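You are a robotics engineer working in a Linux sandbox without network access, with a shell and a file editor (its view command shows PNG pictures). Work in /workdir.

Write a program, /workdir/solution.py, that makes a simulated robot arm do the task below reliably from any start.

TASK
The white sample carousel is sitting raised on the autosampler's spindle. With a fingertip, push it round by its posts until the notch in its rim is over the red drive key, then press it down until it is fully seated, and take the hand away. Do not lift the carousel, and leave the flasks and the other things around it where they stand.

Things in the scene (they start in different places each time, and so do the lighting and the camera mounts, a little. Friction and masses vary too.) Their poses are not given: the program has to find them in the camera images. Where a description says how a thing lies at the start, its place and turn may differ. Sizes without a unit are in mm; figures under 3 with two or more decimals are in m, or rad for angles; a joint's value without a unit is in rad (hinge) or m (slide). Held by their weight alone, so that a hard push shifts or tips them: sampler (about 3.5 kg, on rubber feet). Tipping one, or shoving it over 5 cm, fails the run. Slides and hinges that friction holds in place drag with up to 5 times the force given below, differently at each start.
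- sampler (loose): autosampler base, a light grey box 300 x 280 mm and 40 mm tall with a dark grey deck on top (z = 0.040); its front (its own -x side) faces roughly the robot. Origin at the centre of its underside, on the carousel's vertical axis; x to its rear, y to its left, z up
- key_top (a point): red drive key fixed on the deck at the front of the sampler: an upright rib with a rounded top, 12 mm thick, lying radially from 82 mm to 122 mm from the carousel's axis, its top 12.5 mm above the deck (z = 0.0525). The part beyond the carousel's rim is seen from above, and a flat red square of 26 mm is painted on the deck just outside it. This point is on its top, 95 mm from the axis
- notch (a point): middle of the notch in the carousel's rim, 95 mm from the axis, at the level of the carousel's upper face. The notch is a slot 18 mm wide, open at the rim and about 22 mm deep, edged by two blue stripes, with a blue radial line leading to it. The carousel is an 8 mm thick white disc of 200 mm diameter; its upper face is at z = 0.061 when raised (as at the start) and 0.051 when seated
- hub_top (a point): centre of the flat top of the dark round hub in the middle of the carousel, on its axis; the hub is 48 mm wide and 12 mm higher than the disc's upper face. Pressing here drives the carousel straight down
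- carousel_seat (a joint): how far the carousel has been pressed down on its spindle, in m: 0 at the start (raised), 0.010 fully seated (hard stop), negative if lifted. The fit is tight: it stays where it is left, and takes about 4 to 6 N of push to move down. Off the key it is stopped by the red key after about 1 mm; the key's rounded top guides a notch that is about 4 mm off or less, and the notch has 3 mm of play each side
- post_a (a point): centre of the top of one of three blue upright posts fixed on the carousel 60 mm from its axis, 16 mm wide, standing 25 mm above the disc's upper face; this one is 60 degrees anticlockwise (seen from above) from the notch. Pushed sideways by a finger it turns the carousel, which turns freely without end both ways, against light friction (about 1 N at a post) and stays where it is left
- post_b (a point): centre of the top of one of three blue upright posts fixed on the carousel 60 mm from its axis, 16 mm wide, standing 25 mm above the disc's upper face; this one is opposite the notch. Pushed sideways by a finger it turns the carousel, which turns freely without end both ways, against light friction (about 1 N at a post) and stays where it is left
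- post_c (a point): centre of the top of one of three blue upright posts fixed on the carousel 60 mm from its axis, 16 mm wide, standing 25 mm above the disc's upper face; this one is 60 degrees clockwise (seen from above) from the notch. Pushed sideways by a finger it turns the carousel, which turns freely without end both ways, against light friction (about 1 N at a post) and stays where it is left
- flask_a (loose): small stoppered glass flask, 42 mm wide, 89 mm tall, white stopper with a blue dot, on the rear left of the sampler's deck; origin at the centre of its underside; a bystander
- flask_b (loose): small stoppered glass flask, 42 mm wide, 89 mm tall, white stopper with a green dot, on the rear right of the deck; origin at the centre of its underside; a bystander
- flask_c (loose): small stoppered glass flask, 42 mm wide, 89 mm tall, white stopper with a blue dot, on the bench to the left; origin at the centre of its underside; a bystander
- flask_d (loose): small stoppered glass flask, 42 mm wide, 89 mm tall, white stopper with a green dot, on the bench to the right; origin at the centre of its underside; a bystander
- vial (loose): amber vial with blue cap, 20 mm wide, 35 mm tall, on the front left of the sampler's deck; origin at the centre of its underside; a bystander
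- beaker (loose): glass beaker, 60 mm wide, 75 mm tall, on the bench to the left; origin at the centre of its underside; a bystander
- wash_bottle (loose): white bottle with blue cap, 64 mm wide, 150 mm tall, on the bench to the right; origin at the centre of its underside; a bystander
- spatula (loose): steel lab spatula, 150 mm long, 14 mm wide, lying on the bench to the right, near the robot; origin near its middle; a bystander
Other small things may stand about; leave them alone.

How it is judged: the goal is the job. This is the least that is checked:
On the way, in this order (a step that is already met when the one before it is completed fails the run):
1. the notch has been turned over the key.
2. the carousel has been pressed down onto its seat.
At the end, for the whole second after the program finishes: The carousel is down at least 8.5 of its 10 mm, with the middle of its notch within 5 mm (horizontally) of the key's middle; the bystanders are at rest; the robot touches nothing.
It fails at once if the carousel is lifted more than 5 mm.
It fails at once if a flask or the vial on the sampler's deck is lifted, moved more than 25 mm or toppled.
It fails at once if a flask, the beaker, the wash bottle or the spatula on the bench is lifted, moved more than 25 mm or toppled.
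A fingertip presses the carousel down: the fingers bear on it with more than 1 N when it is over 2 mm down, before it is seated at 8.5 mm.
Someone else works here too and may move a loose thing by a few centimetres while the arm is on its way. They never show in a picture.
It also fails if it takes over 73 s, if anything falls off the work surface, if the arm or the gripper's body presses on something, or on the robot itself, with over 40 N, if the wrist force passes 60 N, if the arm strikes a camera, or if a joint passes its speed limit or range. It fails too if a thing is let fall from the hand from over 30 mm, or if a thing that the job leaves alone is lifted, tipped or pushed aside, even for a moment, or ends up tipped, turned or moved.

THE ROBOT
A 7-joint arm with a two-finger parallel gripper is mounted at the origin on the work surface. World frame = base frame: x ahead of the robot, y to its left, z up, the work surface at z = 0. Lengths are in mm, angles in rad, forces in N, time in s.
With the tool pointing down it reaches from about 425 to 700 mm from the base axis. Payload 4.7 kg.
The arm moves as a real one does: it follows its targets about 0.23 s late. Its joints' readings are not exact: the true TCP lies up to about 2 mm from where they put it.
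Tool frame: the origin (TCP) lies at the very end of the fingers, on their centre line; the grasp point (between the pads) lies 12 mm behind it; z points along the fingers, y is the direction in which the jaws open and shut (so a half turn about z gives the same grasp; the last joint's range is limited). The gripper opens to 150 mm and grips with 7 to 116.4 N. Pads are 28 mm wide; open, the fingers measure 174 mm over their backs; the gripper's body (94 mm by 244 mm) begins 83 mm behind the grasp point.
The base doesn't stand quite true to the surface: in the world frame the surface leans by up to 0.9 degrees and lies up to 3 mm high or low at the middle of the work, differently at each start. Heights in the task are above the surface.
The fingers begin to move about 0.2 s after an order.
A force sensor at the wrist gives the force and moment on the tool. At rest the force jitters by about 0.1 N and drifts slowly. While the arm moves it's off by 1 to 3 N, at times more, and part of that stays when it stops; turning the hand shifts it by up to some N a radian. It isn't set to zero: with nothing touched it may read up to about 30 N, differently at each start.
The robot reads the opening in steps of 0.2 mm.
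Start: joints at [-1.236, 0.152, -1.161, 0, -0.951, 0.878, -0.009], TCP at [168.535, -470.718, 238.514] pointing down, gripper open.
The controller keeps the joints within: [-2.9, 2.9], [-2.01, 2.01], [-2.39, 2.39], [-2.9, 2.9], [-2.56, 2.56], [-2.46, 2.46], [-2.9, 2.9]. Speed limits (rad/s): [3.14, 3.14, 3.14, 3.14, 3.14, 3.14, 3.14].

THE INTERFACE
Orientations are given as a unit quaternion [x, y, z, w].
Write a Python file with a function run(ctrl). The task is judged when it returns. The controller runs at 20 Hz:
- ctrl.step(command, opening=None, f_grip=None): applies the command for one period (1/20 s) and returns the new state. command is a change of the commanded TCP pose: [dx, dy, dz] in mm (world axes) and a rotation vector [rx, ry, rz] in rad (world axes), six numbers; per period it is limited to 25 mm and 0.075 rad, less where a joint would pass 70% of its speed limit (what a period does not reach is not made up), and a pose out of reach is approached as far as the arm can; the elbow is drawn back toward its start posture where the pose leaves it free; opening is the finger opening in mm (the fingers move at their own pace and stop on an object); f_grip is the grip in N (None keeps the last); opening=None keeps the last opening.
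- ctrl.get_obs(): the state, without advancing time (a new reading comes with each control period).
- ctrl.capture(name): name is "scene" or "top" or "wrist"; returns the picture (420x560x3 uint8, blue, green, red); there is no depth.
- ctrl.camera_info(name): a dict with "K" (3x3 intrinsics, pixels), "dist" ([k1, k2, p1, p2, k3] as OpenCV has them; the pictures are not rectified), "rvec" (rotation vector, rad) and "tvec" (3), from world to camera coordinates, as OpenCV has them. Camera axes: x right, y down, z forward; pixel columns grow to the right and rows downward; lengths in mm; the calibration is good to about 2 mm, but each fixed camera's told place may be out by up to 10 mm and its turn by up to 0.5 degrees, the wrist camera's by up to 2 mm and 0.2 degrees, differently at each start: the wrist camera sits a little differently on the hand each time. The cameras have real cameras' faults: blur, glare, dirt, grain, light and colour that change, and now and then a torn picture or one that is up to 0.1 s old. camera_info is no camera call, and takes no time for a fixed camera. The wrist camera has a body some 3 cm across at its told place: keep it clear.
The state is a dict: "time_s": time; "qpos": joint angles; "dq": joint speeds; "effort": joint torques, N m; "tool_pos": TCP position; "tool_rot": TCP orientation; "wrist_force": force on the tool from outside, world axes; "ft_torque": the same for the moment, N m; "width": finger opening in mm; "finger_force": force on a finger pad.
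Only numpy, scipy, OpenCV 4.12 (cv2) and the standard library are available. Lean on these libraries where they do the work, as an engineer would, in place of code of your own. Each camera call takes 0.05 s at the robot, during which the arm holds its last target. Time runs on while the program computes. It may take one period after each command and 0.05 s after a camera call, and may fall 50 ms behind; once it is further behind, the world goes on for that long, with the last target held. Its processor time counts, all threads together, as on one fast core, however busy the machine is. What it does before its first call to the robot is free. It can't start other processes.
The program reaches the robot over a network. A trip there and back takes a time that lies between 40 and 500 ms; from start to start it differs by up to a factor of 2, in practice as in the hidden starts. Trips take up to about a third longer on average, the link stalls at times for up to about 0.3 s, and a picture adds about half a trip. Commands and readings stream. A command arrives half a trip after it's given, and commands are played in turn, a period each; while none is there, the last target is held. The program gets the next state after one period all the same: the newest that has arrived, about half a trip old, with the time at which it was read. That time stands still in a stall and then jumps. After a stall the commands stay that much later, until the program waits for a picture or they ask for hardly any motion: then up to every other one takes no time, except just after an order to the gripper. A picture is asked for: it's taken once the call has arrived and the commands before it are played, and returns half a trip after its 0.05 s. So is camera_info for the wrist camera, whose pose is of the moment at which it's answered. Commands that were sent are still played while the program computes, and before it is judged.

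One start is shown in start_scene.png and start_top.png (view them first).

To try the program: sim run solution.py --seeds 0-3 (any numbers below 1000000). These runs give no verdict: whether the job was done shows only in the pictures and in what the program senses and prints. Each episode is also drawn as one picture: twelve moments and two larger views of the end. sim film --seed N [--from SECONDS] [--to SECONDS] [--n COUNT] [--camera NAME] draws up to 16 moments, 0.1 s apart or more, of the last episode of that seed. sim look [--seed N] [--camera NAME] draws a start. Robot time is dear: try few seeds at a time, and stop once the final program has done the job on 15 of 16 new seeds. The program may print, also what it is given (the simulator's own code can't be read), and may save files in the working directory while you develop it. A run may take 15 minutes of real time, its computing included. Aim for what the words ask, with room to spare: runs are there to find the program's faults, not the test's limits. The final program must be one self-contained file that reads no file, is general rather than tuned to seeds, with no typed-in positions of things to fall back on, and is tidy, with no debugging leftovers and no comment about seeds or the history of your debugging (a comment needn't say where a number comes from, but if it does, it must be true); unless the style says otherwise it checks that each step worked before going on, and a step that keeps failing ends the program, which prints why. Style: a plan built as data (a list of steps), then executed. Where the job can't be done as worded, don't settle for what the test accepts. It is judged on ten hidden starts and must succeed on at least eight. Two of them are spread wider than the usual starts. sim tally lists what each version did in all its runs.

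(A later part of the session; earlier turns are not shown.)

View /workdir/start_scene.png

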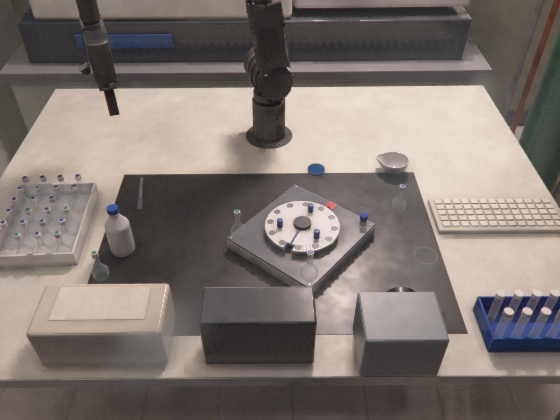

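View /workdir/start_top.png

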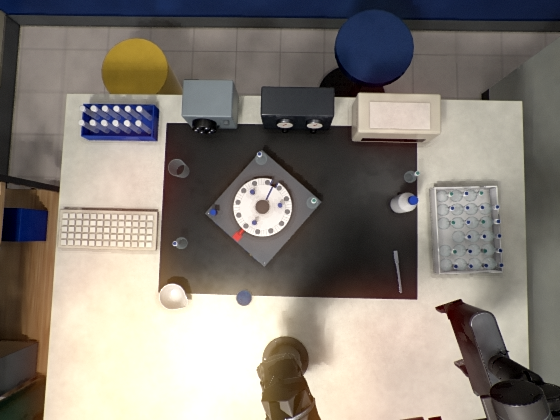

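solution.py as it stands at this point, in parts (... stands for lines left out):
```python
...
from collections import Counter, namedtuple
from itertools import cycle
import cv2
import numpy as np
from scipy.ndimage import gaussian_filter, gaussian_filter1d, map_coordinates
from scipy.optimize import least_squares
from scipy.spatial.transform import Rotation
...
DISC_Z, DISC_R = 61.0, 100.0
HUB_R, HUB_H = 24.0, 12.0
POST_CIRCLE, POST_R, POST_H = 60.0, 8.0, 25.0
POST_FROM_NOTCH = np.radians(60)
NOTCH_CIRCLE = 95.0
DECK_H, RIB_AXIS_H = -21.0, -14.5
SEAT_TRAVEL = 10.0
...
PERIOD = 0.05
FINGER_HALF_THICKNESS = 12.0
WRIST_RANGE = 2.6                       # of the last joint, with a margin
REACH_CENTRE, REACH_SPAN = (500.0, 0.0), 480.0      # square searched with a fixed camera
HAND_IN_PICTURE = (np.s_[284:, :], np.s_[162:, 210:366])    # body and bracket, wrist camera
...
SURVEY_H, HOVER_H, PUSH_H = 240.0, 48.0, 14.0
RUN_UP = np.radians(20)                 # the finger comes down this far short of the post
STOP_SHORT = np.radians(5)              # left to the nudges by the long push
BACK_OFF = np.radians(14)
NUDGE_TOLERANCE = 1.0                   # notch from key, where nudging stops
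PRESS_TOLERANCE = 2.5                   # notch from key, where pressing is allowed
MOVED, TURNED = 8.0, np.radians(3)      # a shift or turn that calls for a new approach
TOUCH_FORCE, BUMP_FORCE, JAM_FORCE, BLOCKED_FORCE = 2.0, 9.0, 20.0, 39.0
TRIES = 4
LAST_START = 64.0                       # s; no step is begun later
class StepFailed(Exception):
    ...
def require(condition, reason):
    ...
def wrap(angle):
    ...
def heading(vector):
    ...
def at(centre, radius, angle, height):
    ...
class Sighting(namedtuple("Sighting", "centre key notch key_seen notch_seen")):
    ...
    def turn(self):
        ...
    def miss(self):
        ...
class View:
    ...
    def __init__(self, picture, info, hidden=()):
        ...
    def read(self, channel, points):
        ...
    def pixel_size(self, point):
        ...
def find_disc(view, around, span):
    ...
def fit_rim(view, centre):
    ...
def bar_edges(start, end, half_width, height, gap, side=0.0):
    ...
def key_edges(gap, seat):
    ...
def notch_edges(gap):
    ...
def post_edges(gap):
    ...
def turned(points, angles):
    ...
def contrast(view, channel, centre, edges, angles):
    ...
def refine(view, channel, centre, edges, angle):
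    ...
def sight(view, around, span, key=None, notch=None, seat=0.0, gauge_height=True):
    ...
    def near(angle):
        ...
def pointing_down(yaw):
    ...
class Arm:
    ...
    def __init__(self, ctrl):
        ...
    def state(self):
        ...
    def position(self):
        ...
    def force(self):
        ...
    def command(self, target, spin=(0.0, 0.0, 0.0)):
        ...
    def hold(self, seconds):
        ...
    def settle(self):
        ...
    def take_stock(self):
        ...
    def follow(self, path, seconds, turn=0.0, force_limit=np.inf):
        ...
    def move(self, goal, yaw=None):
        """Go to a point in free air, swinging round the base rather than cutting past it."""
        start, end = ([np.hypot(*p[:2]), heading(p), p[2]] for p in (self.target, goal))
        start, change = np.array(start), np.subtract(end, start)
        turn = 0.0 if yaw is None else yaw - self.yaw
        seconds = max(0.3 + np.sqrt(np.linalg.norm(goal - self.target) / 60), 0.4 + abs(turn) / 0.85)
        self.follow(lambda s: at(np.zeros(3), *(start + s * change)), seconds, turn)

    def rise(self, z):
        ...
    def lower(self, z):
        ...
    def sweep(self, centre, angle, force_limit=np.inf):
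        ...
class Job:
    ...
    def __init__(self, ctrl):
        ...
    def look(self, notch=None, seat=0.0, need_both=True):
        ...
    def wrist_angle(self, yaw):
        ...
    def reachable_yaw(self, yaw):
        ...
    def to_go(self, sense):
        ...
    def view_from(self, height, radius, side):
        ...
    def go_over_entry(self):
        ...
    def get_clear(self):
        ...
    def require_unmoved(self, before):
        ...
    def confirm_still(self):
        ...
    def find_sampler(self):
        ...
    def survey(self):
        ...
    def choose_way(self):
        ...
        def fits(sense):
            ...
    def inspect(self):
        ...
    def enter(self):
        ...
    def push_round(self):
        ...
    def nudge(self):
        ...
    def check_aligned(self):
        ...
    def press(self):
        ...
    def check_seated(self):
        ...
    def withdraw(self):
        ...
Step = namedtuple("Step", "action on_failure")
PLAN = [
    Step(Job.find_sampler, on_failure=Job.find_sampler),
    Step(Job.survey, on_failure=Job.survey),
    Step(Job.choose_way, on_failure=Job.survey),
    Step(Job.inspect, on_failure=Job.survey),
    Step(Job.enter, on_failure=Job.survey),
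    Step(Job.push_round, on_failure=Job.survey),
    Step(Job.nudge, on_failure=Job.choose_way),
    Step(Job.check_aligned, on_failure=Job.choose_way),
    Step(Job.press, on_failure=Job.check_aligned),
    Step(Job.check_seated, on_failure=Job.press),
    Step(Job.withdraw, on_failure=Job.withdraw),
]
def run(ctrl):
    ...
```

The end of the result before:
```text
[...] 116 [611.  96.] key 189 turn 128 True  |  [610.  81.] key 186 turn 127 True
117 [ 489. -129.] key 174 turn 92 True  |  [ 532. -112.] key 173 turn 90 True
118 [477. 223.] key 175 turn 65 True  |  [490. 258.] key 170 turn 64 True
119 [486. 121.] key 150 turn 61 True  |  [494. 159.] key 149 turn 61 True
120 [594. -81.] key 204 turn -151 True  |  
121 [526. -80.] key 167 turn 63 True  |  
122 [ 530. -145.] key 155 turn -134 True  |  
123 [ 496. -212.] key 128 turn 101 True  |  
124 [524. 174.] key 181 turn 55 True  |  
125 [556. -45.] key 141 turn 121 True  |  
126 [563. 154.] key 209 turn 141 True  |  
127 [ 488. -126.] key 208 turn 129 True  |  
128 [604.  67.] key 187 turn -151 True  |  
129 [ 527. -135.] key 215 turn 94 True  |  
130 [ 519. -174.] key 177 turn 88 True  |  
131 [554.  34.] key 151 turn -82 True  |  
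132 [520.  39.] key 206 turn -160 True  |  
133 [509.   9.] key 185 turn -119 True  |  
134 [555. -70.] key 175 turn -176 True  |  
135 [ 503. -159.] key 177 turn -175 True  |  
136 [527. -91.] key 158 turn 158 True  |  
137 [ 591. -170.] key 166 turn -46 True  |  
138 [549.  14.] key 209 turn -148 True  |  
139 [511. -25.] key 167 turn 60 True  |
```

```bash
cd /workdir; python3 - <<'E'
s=open('solution.py').read()
a='''        seconds = max(0.3 + np.sqrt(np.linalg.norm(goal - self.target) / 60), 0.4 + abs(turn) / 0.85)
'''
assert a in s
s=s.replace(a,'''        distance = np.linalg.norm(goal - self.target)
        seconds = max(0.3 + np.sqrt(distance / 60), 0.4 + abs(turn) / 0.85)
''')
open('solution.py','w').write(s)
E
sed -n '1,50p;205,520p' solution.py; sim run solution.py --seeds 2000-2007 | grep -vE '^ +[0-9.]+ s  (find|surv|choose|insp|enter|push|check|press)'
```

```text
"""Turn the autosampler's carousel until its notch is over the key, then seat it.

The back of the shut fingers pushes one post round. The hand turns with the carousel, so it
stays square to the post and cannot wedge on it, and the wrist camera has notch and key in
view beside its bracket when the push ends. The last degrees are closed by looking and
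nudging; the hub is then pressed by feel.

The job is the list PLAN at the end of the file. Lengths in mm, angles in rad, forces in N.
"""
from collections import Counter, namedtuple
from itertools import cycle

import cv2
import numpy as np
from scipy.ndimage import gaussian_filter, gaussian_filter1d, map_coordinates
from scipy.optimize import least_squares
from scipy.spatial.transform import Rotation

# The carousel. Heights other than DISC_Z are counted from the raised disc's upper face.
DISC_Z, DISC_R = 61.0, 100.0
HUB_R, HUB_H = 24.0, 12.0
POST_CIRCLE, POST_R, POST_H = 60.0, 8.0, 25.0
POST_FROM_NOTCH = np.radians(60)
NOTCH_CIRCLE = 95.0
DECK_H, RIB_AXIS_H = -21.0, -14.5
SEAT_TRAVEL = 10.0

# The robot.
PERIOD = 0.05
FINGER_HALF_THICKNESS = 12.0
WRIST_RANGE = 2.6                       # of the last joint, with a margin
REACH_CENTRE, REACH_SPAN = (500.0, 0.0), 480.0      # square searched with a fixed camera
HAND_IN_PICTURE = (np.s_[284:, :], np.s_[162:, 210:366])    # body and bracket, wrist camera

# The motions. Heights are of the fingertip above the disc's upper face.
SURVEY_H, HOVER_H, PUSH_H = 240.0, 48.0, 14.0
RUN_UP = np.radians(20)                 # the finger comes down this far short of the post
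STOP_SHORT = np.radians(5)              # left to the nudges by the long push
BACK_OFF = np.radians(14)
NUDGE_TOLERANCE = 1.0                   # notch from key, where nudging stops
PRESS_TOLERANCE = 2.5                   # notch from key, where pressing is allowed
MOVED, TURNED = 8.0, np.radians(3)      # a shift or turn that calls for a new approach
TOUCH_FORCE, BUMP_FORCE, JAM_FORCE, BLOCKED_FORCE = 2.0, 9.0, 20.0, 39.0

TRIES = 4
LAST_START = 64.0                       # s; no step is begun later


class StepFailed(Exception):
    """A step found that it had not worked."""

def sight(view, around, span, key=None, notch=None, seat=0.0, gauge_height=True):
    """Measure the carousel near a point. A rough notch direction settles which post is which."""
    centre, radius = fit_rim(view, find_disc(view, around, span))
    require(abs(radius - DISC_R) < 8, "the disc has the wrong size")
    if gauge_height:
        centre = view.eye + (centre - view.eye) * DISC_R / radius
    fine = max(1.2, 1.2 * view.pixel_size(centre))
    rough = max(3.0, fine)

    def near(angle):
        circle = np.radians(np.arange(0, 360, 1.5))
        return circle if angle is None else circle[np.abs(wrap(circle - angle)) < np.radians(50)]

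    angles = near(key)
    scores, _ = contrast(view, view.red, centre, key_edges(rough, seat), angles)
    by_key = refine(view, view.red, centre, key_edges(fine, seat), angles[scores.argmax()])
    require(by_key is not None or key is not None, "the red key does not show")

    angles = near(notch)
    marks = np.concatenate([notch_edges(rough), post_edges(rough)])[::3]
    scores, _ = contrast(view, view.blue, centre, marks, angles)
    guess = angles[scores.argmax()]
    by_marks = refine(view, view.blue, centre, notch_edges(fine), guess)
    by_posts = refine(view, view.blue, centre, post_edges(fine), guess)
    require(by_marks is not None or by_posts is not None, "neither notch nor posts show")
    return Sighting(centre, key if by_key is None else by_key,
                    by_posts if by_marks is None else by_marks,
                    by_key is not None, by_marks is not None)


# ---------------------------------------------------------------- moving

def pointing_down(yaw):
    return Rotation.from_euler("xz", [np.pi, yaw])


class Arm:
    """Keeps account of the commanded pose: fingers shut and pointing down, tool x along yaw."""

    def __init__(self, ctrl):
        self.ctrl = ctrl
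        self.target = self.position
        tool_x = Rotation.from_quat(self.state["tool_rot"]).apply([1, 0, 0])
        self.yaw = heading(tool_x) % (2 * np.pi)

    @property
    def state(self):
        return self.ctrl.get_obs()

    @property
    def position(self):
        return np.array(self.state["tool_pos"], float)

    @property
    def force(self):
        return np.array(self.state["wrist_force"], float)

    def command(self, target, spin=(0.0, 0.0, 0.0)):
        self.ctrl.step(np.concatenate([target - self.target, spin]), opening=0.0, f_grip=20.0)
        self.target = target

    def hold(self, seconds):
        """Stand still, and return the mean wrist force over the last part of that time."""
        forces = []
        for _ in range(round(seconds / PERIOD)):
            self.command(self.target)
            forces.append(self.force)
        return np.mean(forces[-5:], axis=0)

    def settle(self):
        """Stand still until the readings do too, or for two and a half seconds."""
        self.hold(0.4)
        track = []
        for _ in range(round(2.1 / PERIOD)):
            self.command(self.target)
            if not track or self.state["time_s"] > track[-1][0]:
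                track.append([self.state["time_s"], *self.position])
            if len(track) >= 5 and np.ptp(track[-5:], axis=0)[1:].max() < 0.4:
                return

    def take_stock(self):
        """At rest in free air: adopt the measured pose as the commanded one, and level it."""
        self.target = self.position
        tilt = pointing_down(self.yaw) * Rotation.from_quat(self.state["tool_rot"]).inv()
        self.command(self.target, tilt.as_rotvec())

    def follow(self, path, seconds, turn=0.0, force_limit=np.inf):
        """Run smoothly through path(0..1), turning the hand on the way."""
        zero, done = self.force, 0.0
        count = int(np.ceil(seconds / PERIOD))
        for share in (1 - np.cos(np.pi * np.arange(1, count + 1) / count)) / 2:
            self.command(path(share), (0.0, 0.0, turn * (share - done)))
            self.yaw += turn * (share - done)
            done = share
            require(np.linalg.norm(self.force - zero) < force_limit, "the finger met resistance")

    def move(self, goal, yaw=None):
        """Go to a point in free air, swinging round the base rather than cutting past it."""
        start, end = ([np.hypot(*p[:2]), heading(p), p[2]] for p in (self.target, goal))
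        start, change = np.array(start), np.subtract(end, start)
        turn = 0.0 if yaw is None else yaw - self.yaw
        distance = np.linalg.norm(goal - self.target)
        seconds = max(0.3 + np.sqrt(distance / 60), 0.4 + abs(turn) / 0.85)
        self.follow(lambda s: at(np.zeros(3), *(start + s * change)), seconds, turn)

    def rise(self, z):
        if self.target[2] < z:
            self.move(np.array([*self.target[:2], z]))

    def lower(self, z):
        """Go straight down, never so far ahead of the readings that a bump could be hard."""
        zero, give_up = self.force, self.state["time_s"] + 8
        while self.target[2] > z + 0.01 or np.linalg.norm(self.position - self.target) > 3:
            lead = np.linalg.norm(self.position - self.target)
            self.command(self.target - [0, 0, np.clip(9 - lead, 0, min(2, self.target[2] - z))])
            require(self.force[2] - zero[2] < BUMP_FORCE, "the finger came down on something")
            require(self.state["time_s"] < give_up, "the arm does not get down there")

    def sweep(self, centre, angle, force_limit=np.inf):
        """Turn the hand, as if it were fixed to the carousel, about an upright axis."""
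        offset = self.target - centre
        radius, start = np.hypot(*offset[:2]), heading(offset)
        self.follow(lambda s: at(centre, radius, start + s * angle, offset[2]),
                    0.4 + abs(angle) / 0.65, angle, force_limit)


# ---------------------------------------------------------------- the steps

class Job:
    """The steps of the job, and what they know of the carousel."""

    def __init__(self, ctrl):
        self.ctrl = ctrl
        self.arm = Arm(ctrl)
        self.fixed_cameras = cycle(["top", "scene"])
        self.seen = None        # the latest Sighting
        self.raised_z = None    # height of the raised disc's upper face
        self.sense = None       # +1 to turn the carousel anticlockwise, -1 clockwise
        self.engaged = False    # whether the finger may be bearing on a post

    def look(self, notch=None, seat=0.0, need_both=True):
        """Let the arm settle and measure with the wrist camera, retaking a bad picture."""
        self.arm.settle()
        for retakes_left in (2, 1, 0):
            picture = self.ctrl.capture("wrist")
            view = View(picture, self.ctrl.camera_info("wrist"), HAND_IN_PICTURE)
            try:
                self.seen = sight(view, self.seen.centre, 190.0, self.seen.key, notch, seat)
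                require(self.seen.key_seen or not need_both, "the red key does not show")
                require(self.seen.notch_seen or not need_both, "the notch does not show")
                return
            except StepFailed:
                if not retakes_left:
                    raise

    def wrist_angle(self, yaw):
        """How far a heading of the hand is from the middle of the last joint's range."""
        return wrap(yaw - np.pi - heading(self.seen.centre))

    def reachable_yaw(self, yaw):
        wrist = np.clip(self.wrist_angle(yaw), -WRIST_RANGE, WRIST_RANGE)
        return np.pi + heading(self.seen.centre) + wrist

    def to_go(self, sense):
        """The turn still to make in one sense; a notch within tolerance needs none."""
        slack = PRESS_TOLERANCE / NOTCH_CIRCLE
        return (sense * self.seen.turn + slack) % (2 * np.pi) - slack

    def view_from(self, height, radius, side):
        """Put the camera over the carousel, with the key beside the camera's bracket."""
        yaw = self.reachable_yaw(self.seen.key + side * np.pi / 2)
        self.arm.move(at(self.seen.centre, radius, yaw, height), yaw)

    def go_over_entry(self):
        """Hover a run-up behind the post that leads the notch, the finger's back towards it."""
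        yaw = (self.reachable_yaw(self.seen.key + self.sense * POST_FROM_NOTCH)
               - self.sense * (self.to_go(self.sense) + RUN_UP))
        post = at(self.seen.centre, POST_CIRCLE, yaw, HOVER_H)
        behind = yaw - self.sense * np.pi / 2
        self.arm.move(at(post, POST_R + FINGER_HALF_THICKNESS, behind, 0.0), yaw)

    def get_clear(self):
        """Go up from among the posts, first backing off so as not to drag the carousel up."""
        if self.engaged:
            self.engaged = False
            self.arm.sweep(self.seen.centre, -self.sense * BACK_OFF)
            self.arm.hold(0.2)
        if self.seen is not None:
            self.arm.rise(self.seen.centre[2] + HOVER_H)

    def require_unmoved(self, before):
        require(np.linalg.norm(self.seen.centre - before.centre) < MOVED, "the sampler has moved")

    def confirm_still(self):
        """Check that nothing has shifted since the last look, and refine the centre."""
        before = self.seen
        self.look(before.notch, need_both=False)
        self.require_unmoved(before)
        require(abs(wrap(self.seen.notch - before.notch)) < TURNED, "the carousel has turned")
        self.seen = before._replace(centre=self.seen.centre)

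    def find_sampler(self):
        camera = next(self.fixed_cameras)
        view = View(self.ctrl.capture(camera), self.ctrl.camera_info(camera))
        self.seen = sight(view, np.array([*REACH_CENTRE, DISC_Z]), REACH_SPAN, gauge_height=False)
        self.choose_way()

    def survey(self):
        self.view_from(SURVEY_H, 100.0, -self.sense)
        self.look()
        self.arm.take_stock()

    def choose_way(self):
        """Take the shorter of the ways round that the last joint can follow."""
        def fits(sense):
            end = self.wrist_angle(self.seen.key + sense * POST_FROM_NOTCH)
            start = end - sense * (self.to_go(sense) + RUN_UP)
            return max(abs(start), abs(end)) < WRIST_RANGE
        ways = [sense for sense in (1, -1) if fits(sense)]
        require(ways, "the wrist cannot follow either way round")
        self.sense = min(ways, key=self.to_go)

    def inspect(self):
        self.go_over_entry()
        self.confirm_still()
        self.arm.take_stock()

    def enter(self):
        self.go_over_entry()
        self.arm.lower(self.seen.centre[2] + PUSH_H)
        self.confirm_still()

    def push_round(self):
        before, self.engaged = self.seen, True
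        angle = RUN_UP + self.to_go(self.sense) - STOP_SHORT
        self.arm.sweep(before.centre, self.sense * angle, JAM_FORCE)
        self.look(before.key)
        self.require_unmoved(before)
        require(abs(self.seen.turn) < 4 * STOP_SHORT, "the carousel did not follow the finger")

    def nudge(self):
        """Close most of what is left each time; reach further while the post is not met."""
        slack = 0.0
        for _ in range(10):
            left = self.sense * self.seen.turn
            if left * NOTCH_CIRCLE < NUDGE_TOLERANCE:
                break
            self.arm.sweep(self.seen.centre, self.sense * (0.75 * left + slack), JAM_FORCE)
            self.look(self.seen.key)
            followed = left - self.sense * self.seen.turn > 0.2 * left
            slack = 0.0 if followed else np.radians(1)
        require(self.seen.miss < PRESS_TOLERANCE, f"the notch is {self.seen.miss:.1f} mm off")

    def check_aligned(self):
        self.get_clear()
        self.view_from(HOVER_H, 70.0, self.sense)
        self.look(self.seen.notch)
        self.arm.take_stock()
        if self.raised_z is None:
            self.raised_z = self.seen.centre[2]
        require(self.seen.miss < PRESS_TOLERANCE, f"the notch is {self.seen.miss:.1f} mm off")

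    def press(self):
        """Press the hub, more slowly as the force grows, until the hard stop is felt."""
        arm, centre = self.arm, self.seen.centre
        arm.move(centre + [0, 0, HOVER_H])
        arm.settle()
        arm.lower(centre[2] + HUB_H + 7)
        zero = arm.hold(0.5)[2]
        top, sliding, give_up = None, [], arm.state["time_s"] + 15
        already = max(0.0, self.raised_z - centre[2])
        while True:
            force, z = arm.force[2] - zero, arm.position[2]
            if top is None and force > TOUCH_FORCE and z < centre[2] + HUB_H + 5:
                top = z
            depth = 0.0 if top is None else top - z
            if 1.0 < depth < 7.0:
                sliding.append(force)
            if sliding and depth > SEAT_TRAVEL - 0.7 and force > np.median(sliding) + 8:
                break
            if force > BLOCKED_FORCE:
                require(depth + already > SEAT_TRAVEL - 1, f"it is blocked {depth:.1f} mm down")
                break
            require(z > self.raised_z + HUB_H - SEAT_TRAVEL - 7, "no hard stop was felt")
            require(arm.state["time_s"] < give_up, "pressing takes too long")
            speed = np.clip((BLOCKED_FORCE + 5 - force) / 7, 0.0, 5.0)
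            arm.command(arm.target - [0, 0, speed * PERIOD])
        print(f"  the hub went down {depth:.1f} mm and stopped at {force:.0f} N")
        self.get_clear()

    def check_seated(self):
        self.view_from(HOVER_H, 70.0, self.sense)
        self.look(self.seen.notch, seat=SEAT_TRAVEL)
        drop = self.raised_z - self.seen.centre[2]
        print(f"  the disc is seen {drop:.1f} mm lower, the notch {self.seen.miss:.1f} mm off")
        require(drop > SEAT_TRAVEL - 2, "the disc is not down")
        require(self.seen.miss < 4, "the notch is not at the key")

    def withdraw(self):
        self.arm.rise(self.raised_z + SURVEY_H)
        self.arm.settle()
        require(self.arm.position[2] > self.raised_z + HOVER_H, "the hand has not come away")


# ---------------------------------------------------------------- the plan

Step = namedtuple("Step", "action on_failure")

PLAN = [
    Step(Job.find_sampler, on_failure=Job.find_sampler),
    Step(Job.survey, on_failure=Job.survey),
    Step(Job.choose_way, on_failure=Job.survey),
    Step(Job.inspect, on_failure=Job.survey),
    Step(Job.enter, on_failure=Job.survey),
    Step(Job.push_round, on_failure=Job.survey),
seed 2000: ran (40.23 s, 0.23 s of it while the program computed)
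  peaks (forces smoothed over 0.04 s; joint_speed as a share of its limit): {'wrist_N': 28.58, 'joint_speed': 0.32}
  printed:
     15.8 s  nudge
      the hub went down 10.3 mm and stopped at 18 N
      the disc is seen 10.1 mm lower, the notch 0.5 mm off
     35.9 s  withdraw
    Done: the carousel is seated with its notch over the key.
seed 2001: ran (40.96 s, 0.27 s of it while the program computed)
  peaks (forces smoothed over 0.04 s; joint_speed as a share of its limit): {'wrist_N': 23.78, 'joint_speed': 0.31}
  printed:
     16.1 s  nudge
      the hub went down 10.4 mm and stopped at 17 N
      the disc is seen 10.0 mm lower, the notch 0.7 mm off
     36.8 s  withdraw
    Done: the carousel is seated with its notch over the key.
seed 2002: ran (39.72 s, 0.13 s of it while the program computed)
  peaks (forces smoothed over 0.04 s; joint_speed as a share of its limit): {'wrist_N': 22.83, 'joint_speed': 0.32}
  printed:
     15.5 s  nudge
      the hub went down 10.2 mm and stopped at 15 N
      the disc is seen 10.0 mm lower, the notch 0.3 mm off
     35.1 s  withdraw
    Done: the carousel is seated with its notch over the key.
seed 2003: ran (40.5 s, 0.17 s of it while the program computed)
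  peaks (forces smoothed over 0.04 s; joint_speed as a share of its limit): {'wrist_N': 24.75, 'joint_speed': 0.31}
  printed:
     18.0 s  nudge
      the hub went down 10.3 mm and stopped at 18 N
      the disc is seen 9.9 mm lower, the notch 0.5 mm off
     36.4 s  withdraw
    Done: the carousel is seated with its notch over the key.
seed 2004: ran (38.1 s, 0.17 s of it while the program computed)
  peaks (forces smoothed over 0.04 s; joint_speed as a share of its limit): {'wrist_N': 19.23, 'joint_speed': 0.31}
  printed:
     15.3 s  nudge
      the hub went down 10.3 mm and stopped at 14 N
      the disc is seen 10.0 mm lower, the notch 0.3 mm off
     33.9 s  withdraw
    Done: the carousel is seated with its notch over the key.
seed 2005: ran (38.73 s, 0.19 s of it while the program computed)
  peaks (forces smoothed over 0.04 s; joint_speed as a share of its limit): {'wrist_N': 25.84, 'joint_speed': 0.32}
  printed:
     15.8 s  nudge
      the hub went down 10.3 mm and stopped at 18 N
      the disc is seen 10.0 mm lower, the notch 0.8 mm off
     34.5 s  withdraw
    Done: the carousel is seated with its notch over the key.
seed 2006: ran (39.12 s, 0.11 s of it while the program computed)
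  peaks (forces smoothed over 0.04 s; joint_speed as a share of its limit): {'wrist_N': 23.72, 'joint_speed': 0.31}
  printed:
     16.8 s  nudge
      the hub went down 10.3 mm and stopped at 17 N
      the disc is seen 10.0 mm lower, the notch 1.0 mm off
     34.9 s  withdraw
    Done: the carousel is seated with its notch over the key.
seed 2007: ran (40.45 s, 0.12 s of it while the program computed)
  peaks (forces smoothed over 0.04 s; joint_speed as a share of its limit): {'wrist_N': 25.07, 'joint_speed': 0.31}
  printed:
     14.8 s  nudge
      the hub went down 10.3 mm and stopped at 19 N
      the disc is seen 10.0 mm lower, the notch 0.4 mm off
     36.2 s  withdraw
    Done: the carousel is seated with its notch over the key.
seed 2000 drawn, picture: /workdir/pics/film_22_2000.png
seed 2001 drawn, picture: /workdir/pics/film_22_2001.png
seed 2002 drawn, picture: /workdir/pics/film_22_2002.png
seed 2003 drawn, picture: /workdir/pics/film_22_2003.png
seed 2004 drawn, picture: /workdir/pics/film_22_2004.png
seed 2005 drawn, picture: /workdir/pics/film_22_2005.png
seed 2006 drawn, picture: /workdir/pics/film_22_2006.png
seed 2007 drawn, picture: /workdir/pics/film_22_2007.png
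8 run
```

```bash
cd /workdir; sim run solution.py --seeds 2008-2015 | grep -vE '^ +[0-9.]+ s  |printed'; sim tally; python3 - <<'E'
import cv2,glob,numpy as np
F=[sorted(glob.glob('pics/film_*_%d.png'%s))[-1] for s in range(2000,2016)]
I=[cv2.imread(f) for f in F]
cv2.imwrite('dev/a.png',np.vstack([np.hstack([i[675:960,80:520] for i in I[k:k+4]]) for k in range(0,16,4)]))
P=[np.hstack([cv2.resize(i[y+70:y+190,x+20:x+280],None,fx=1.7,fy=1.7,interpolation=cv2.INTER_CUBIC) for y,x in((0,0),(450,900))]) for i in I]
cv2.imwrite('dev/b.png',np.vstack([np.hstack(P[k:k+2]) for k in range(0,16,2)]))
E
```

View /workdir/dev/a.png

View /workdir/dev/b.png

```text
seed 2008: ran (39.88 s, 0.13 s of it while the program computed)
  peaks (forces smoothed over 0.04 s; joint_speed as a share of its limit): {'wrist_N': 24.59, 'joint_speed': 0.33}
      the hub went down 10.3 mm and stopped at 18 N
      the disc is seen 10.0 mm lower, the notch 0.8 mm off
    Done: the carousel is seated with its notch over the key.
seed 2009: ran (40.88 s, 0.2 s of it while the program computed)
  peaks (forces smoothed over 0.04 s; joint_speed as a share of its limit): {'wrist_N': 23.15, 'joint_speed': 0.29}
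      the hub went down 10.3 mm and stopped at 17 N
      the disc is seen 10.0 mm lower, the notch 0.3 mm off
    Done: the carousel is seated with its notch over the key.
seed 2010: ran (40.36 s, 0.12 s of it while the program computed)
  peaks (forces smoothed over 0.04 s; joint_speed as a share of its limit): {'wrist_N': 21.12, 'joint_speed': 0.31}
      the hub went down 10.2 mm and stopped at 14 N
      the disc is seen 10.0 mm lower, the notch 0.1 mm off
    Done: the carousel is seated with its notch over the key.
seed 2011: ran (40.69 s, 0.1 s of it while the program computed)
  peaks (forces smoothed over 0.04 s; joint_speed as a share of its limit): {'wrist_N': 25.74, 'joint_speed': 0.32}
      the hub went down 10.3 mm and stopped at 18 N
      the disc is seen 10.0 mm lower, the notch 1.1 mm off
    Done: the carousel is seated with its notch over the key.
seed 2012: ran (41.16 s, 0.48 s of it while the program computed)
  peaks (forces smoothed over 0.04 s; joint_speed as a share of its limit): {'wrist_N': 26.88, 'joint_speed': 0.33}
      the hub went down 10.3 mm and stopped at 18 N
      the disc is seen 10.0 mm lower, the notch 1.6 mm off
    Done: the carousel is seated with its notch over the key.
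seed 2013: ran (37.14 s, 0.72 s of it while the program computed)
  peaks (forces smoothed over 0.04 s; joint_speed as a share of its limit): {'wrist_N': 24.52, 'joint_speed': 0.32}
      the hub went down 10.3 mm and stopped at 17 N
      the disc is seen 10.0 mm lower, the notch 1.3 mm off
    Done: the carousel is seated with its notch over the key.
seed 2014: ran (42.35 s, 0.62 s of it while the program computed)
  peaks (forces smoothed over 0.04 s; joint_speed as a share of its limit): {'wrist_N': 24.84, 'joint_speed': 0.32}
      the hub went down 10.3 mm and stopped at 17 N
      the disc is seen 10.0 mm lower, the notch 1.1 mm off
    Done: the carousel is seated with its notch over the key.
seed 2015: ran (41.53 s, 0.38 s of it while the program computed)
  peaks (forces smoothed over 0.04 s; joint_speed as a share of its limit): {'wrist_N': 22.92, 'joint_speed': 0.34}
      the hub went down 10.3 mm and stopped at 17 N
      the disc is seen 10.0 mm lower, the notch 0.3 mm off
    Done: the carousel is seated with its notch over the key.
seed 2008 drawn, picture: /workdir/pics/film_30_2008.png
seed 2009 drawn, picture: /workdir/pics/film_30_2009.png
seed 2010 drawn, picture: /workdir/pics/film_30_2010.png
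seed 2011 drawn, picture: /workdir/pics/film_30_2011.png
seed 2012 drawn, picture: /workdir/pics/film_30_2012.png
seed 2013 drawn, picture: /workdir/pics/film_30_2013.png
seed 2014 drawn, picture: /workdir/pics/film_30_2014.png
seed 2015 drawn, picture: /workdir/pics/film_30_2015.png
8 run
version 1, dev/p1.py: 1 runs, on seeds 1; peak wrist force 5 N, highest fall 0 mm, largest shift of a thing to be left alone 0 mm
version 2, dev/p2.py: 1 runs, on seeds 1; peak wrist force 22 N, highest fall 0 mm, largest shift of a thing to be left alone 0 mm
version 3, dev/w.py: 2 runs, on seeds 1-2; peak wrist force 21 N, highest fall 0 mm, largest shift of a thing to be left alone 7 mm
version 4, dev/w.py: 2 runs, on seeds 1-2; peak wrist force 26 N, highest fall 0 mm, largest shift of a thing to be left alone 0 mm
version 5, dev/w.py: 6 runs, on seeds 10-15; peak wrist force 26 N, highest fall 0 mm, largest shift of a thing to be left alone 0 mm
version 6, dev/w1.py: 1 runs, on seeds 112; peak wrist force 25 N, highest fall 0 mm, largest shift of a thing to be left alone 0 mm
version 7, dev/w2.py: 1 runs, on seeds 118; peak wrist force 27 N, highest fall 0 mm, largest shift of a thing to be left alone 0 mm
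version 8, solution.py as it stands: 16 runs, on seeds 2000-2015; peak wrist force 29 N, highest fall 0 mm, largest shift of a thing to be left alone 0 mm
```

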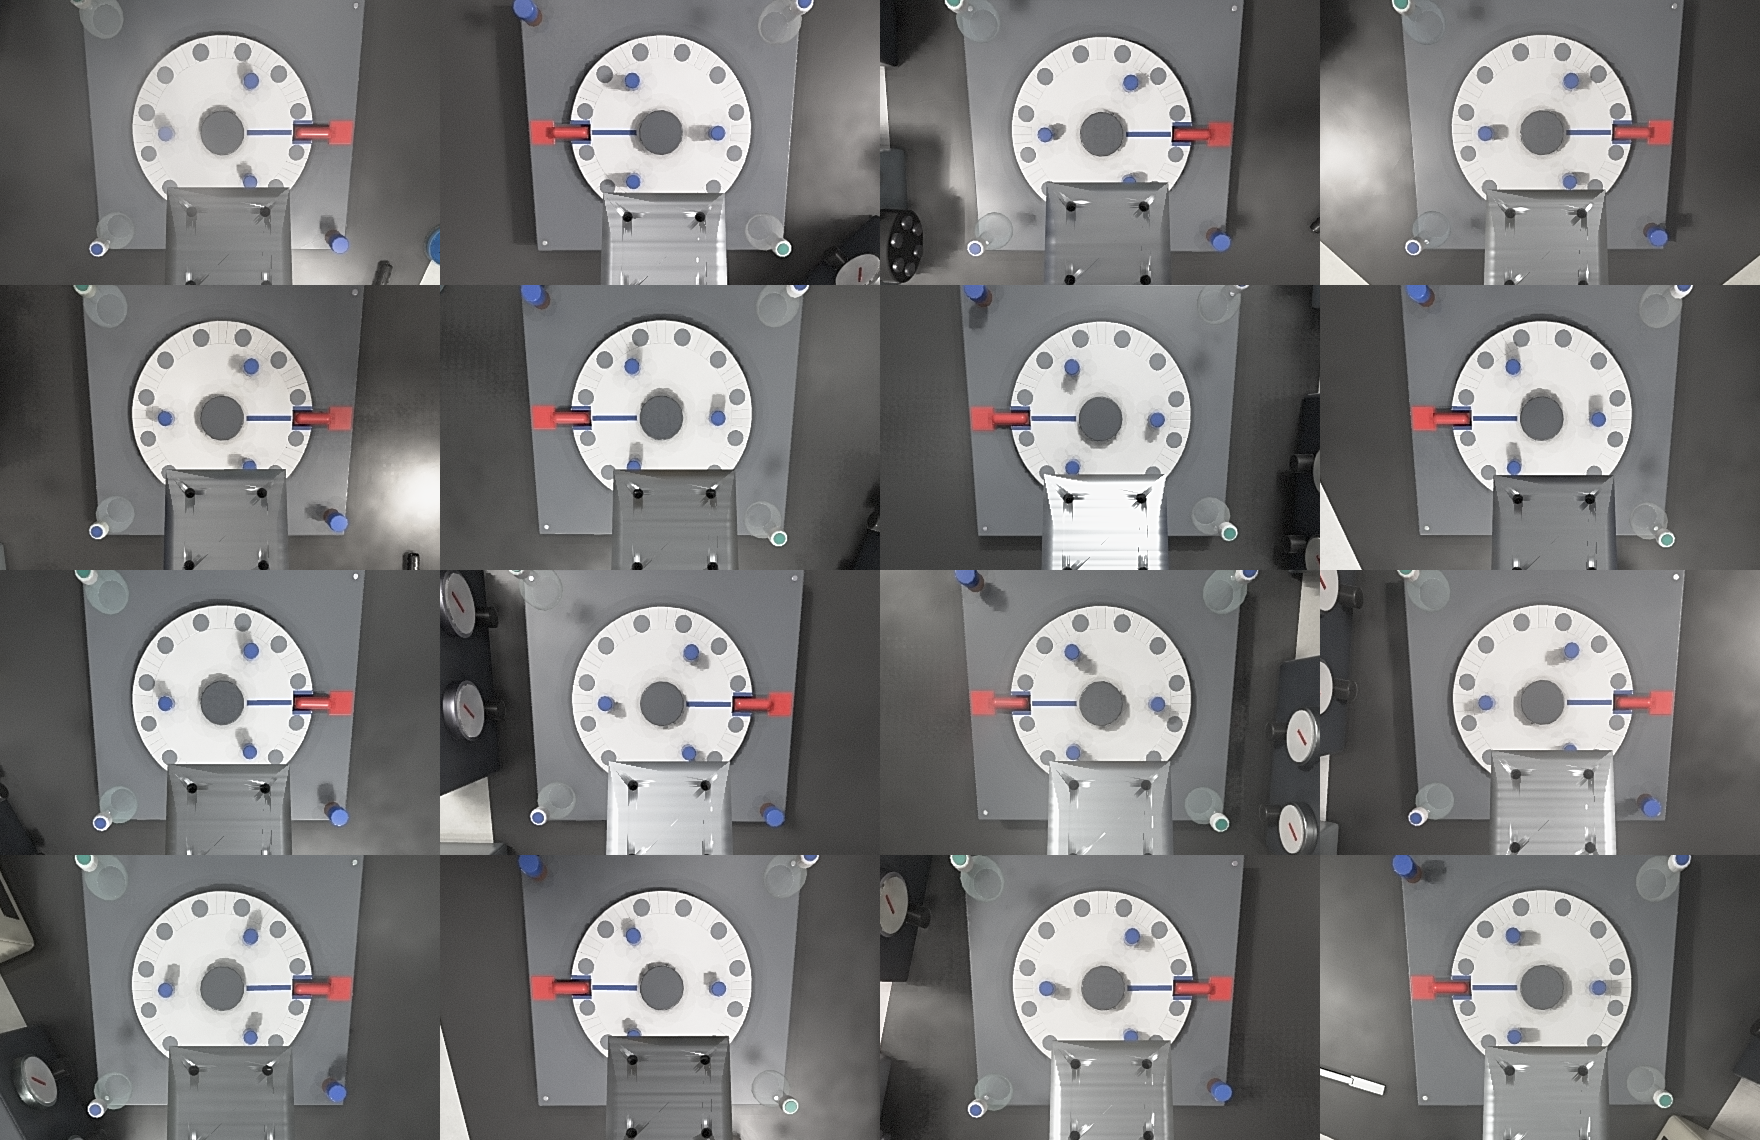

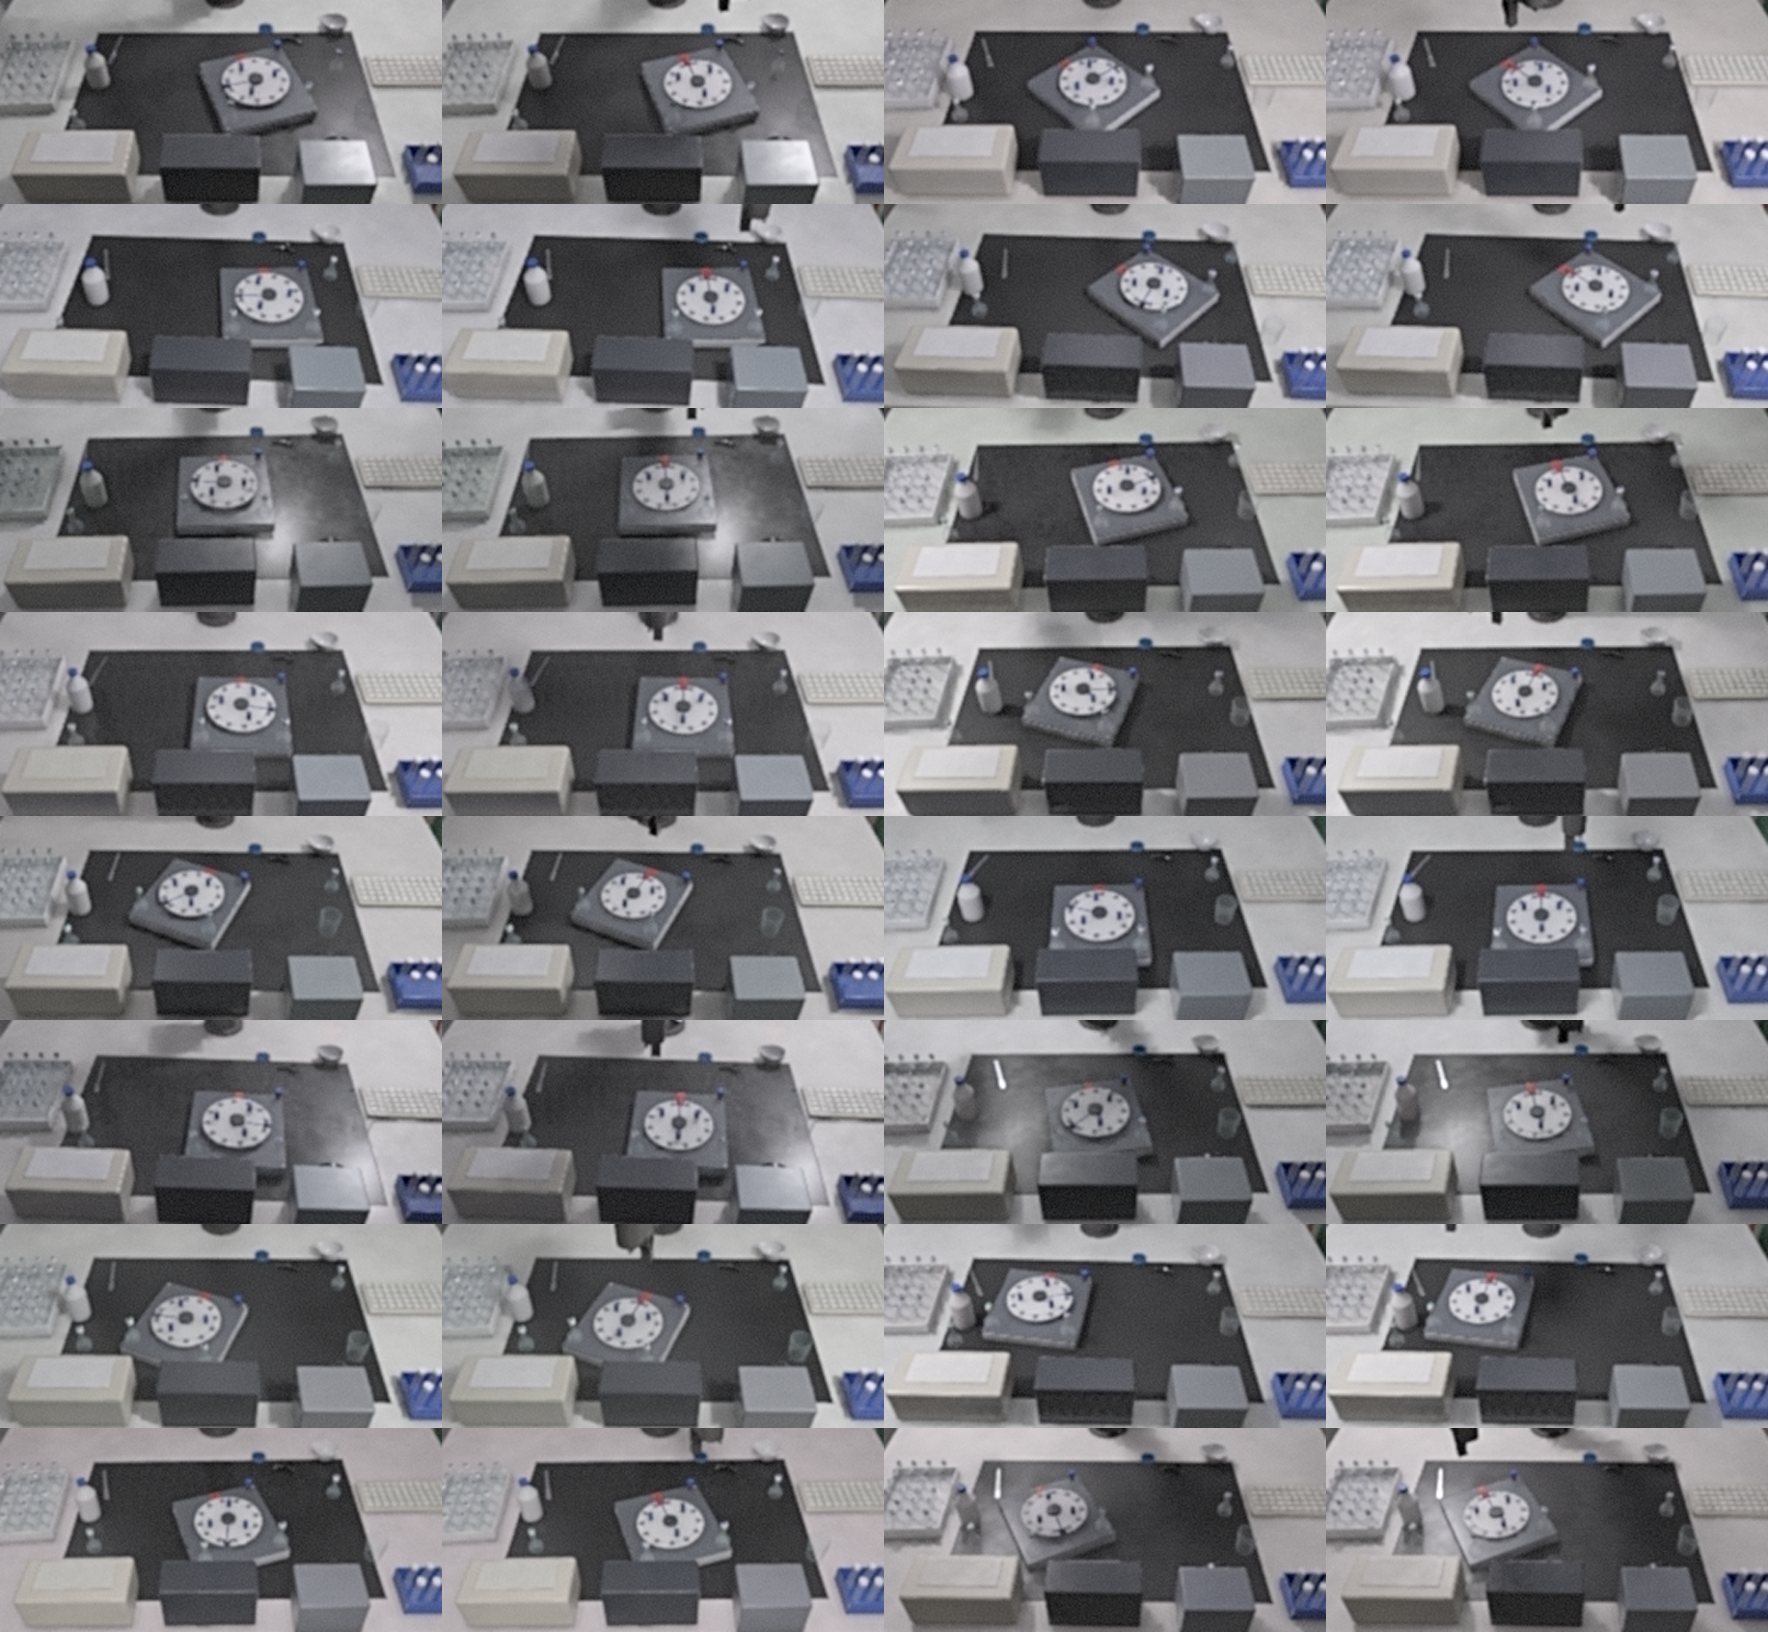

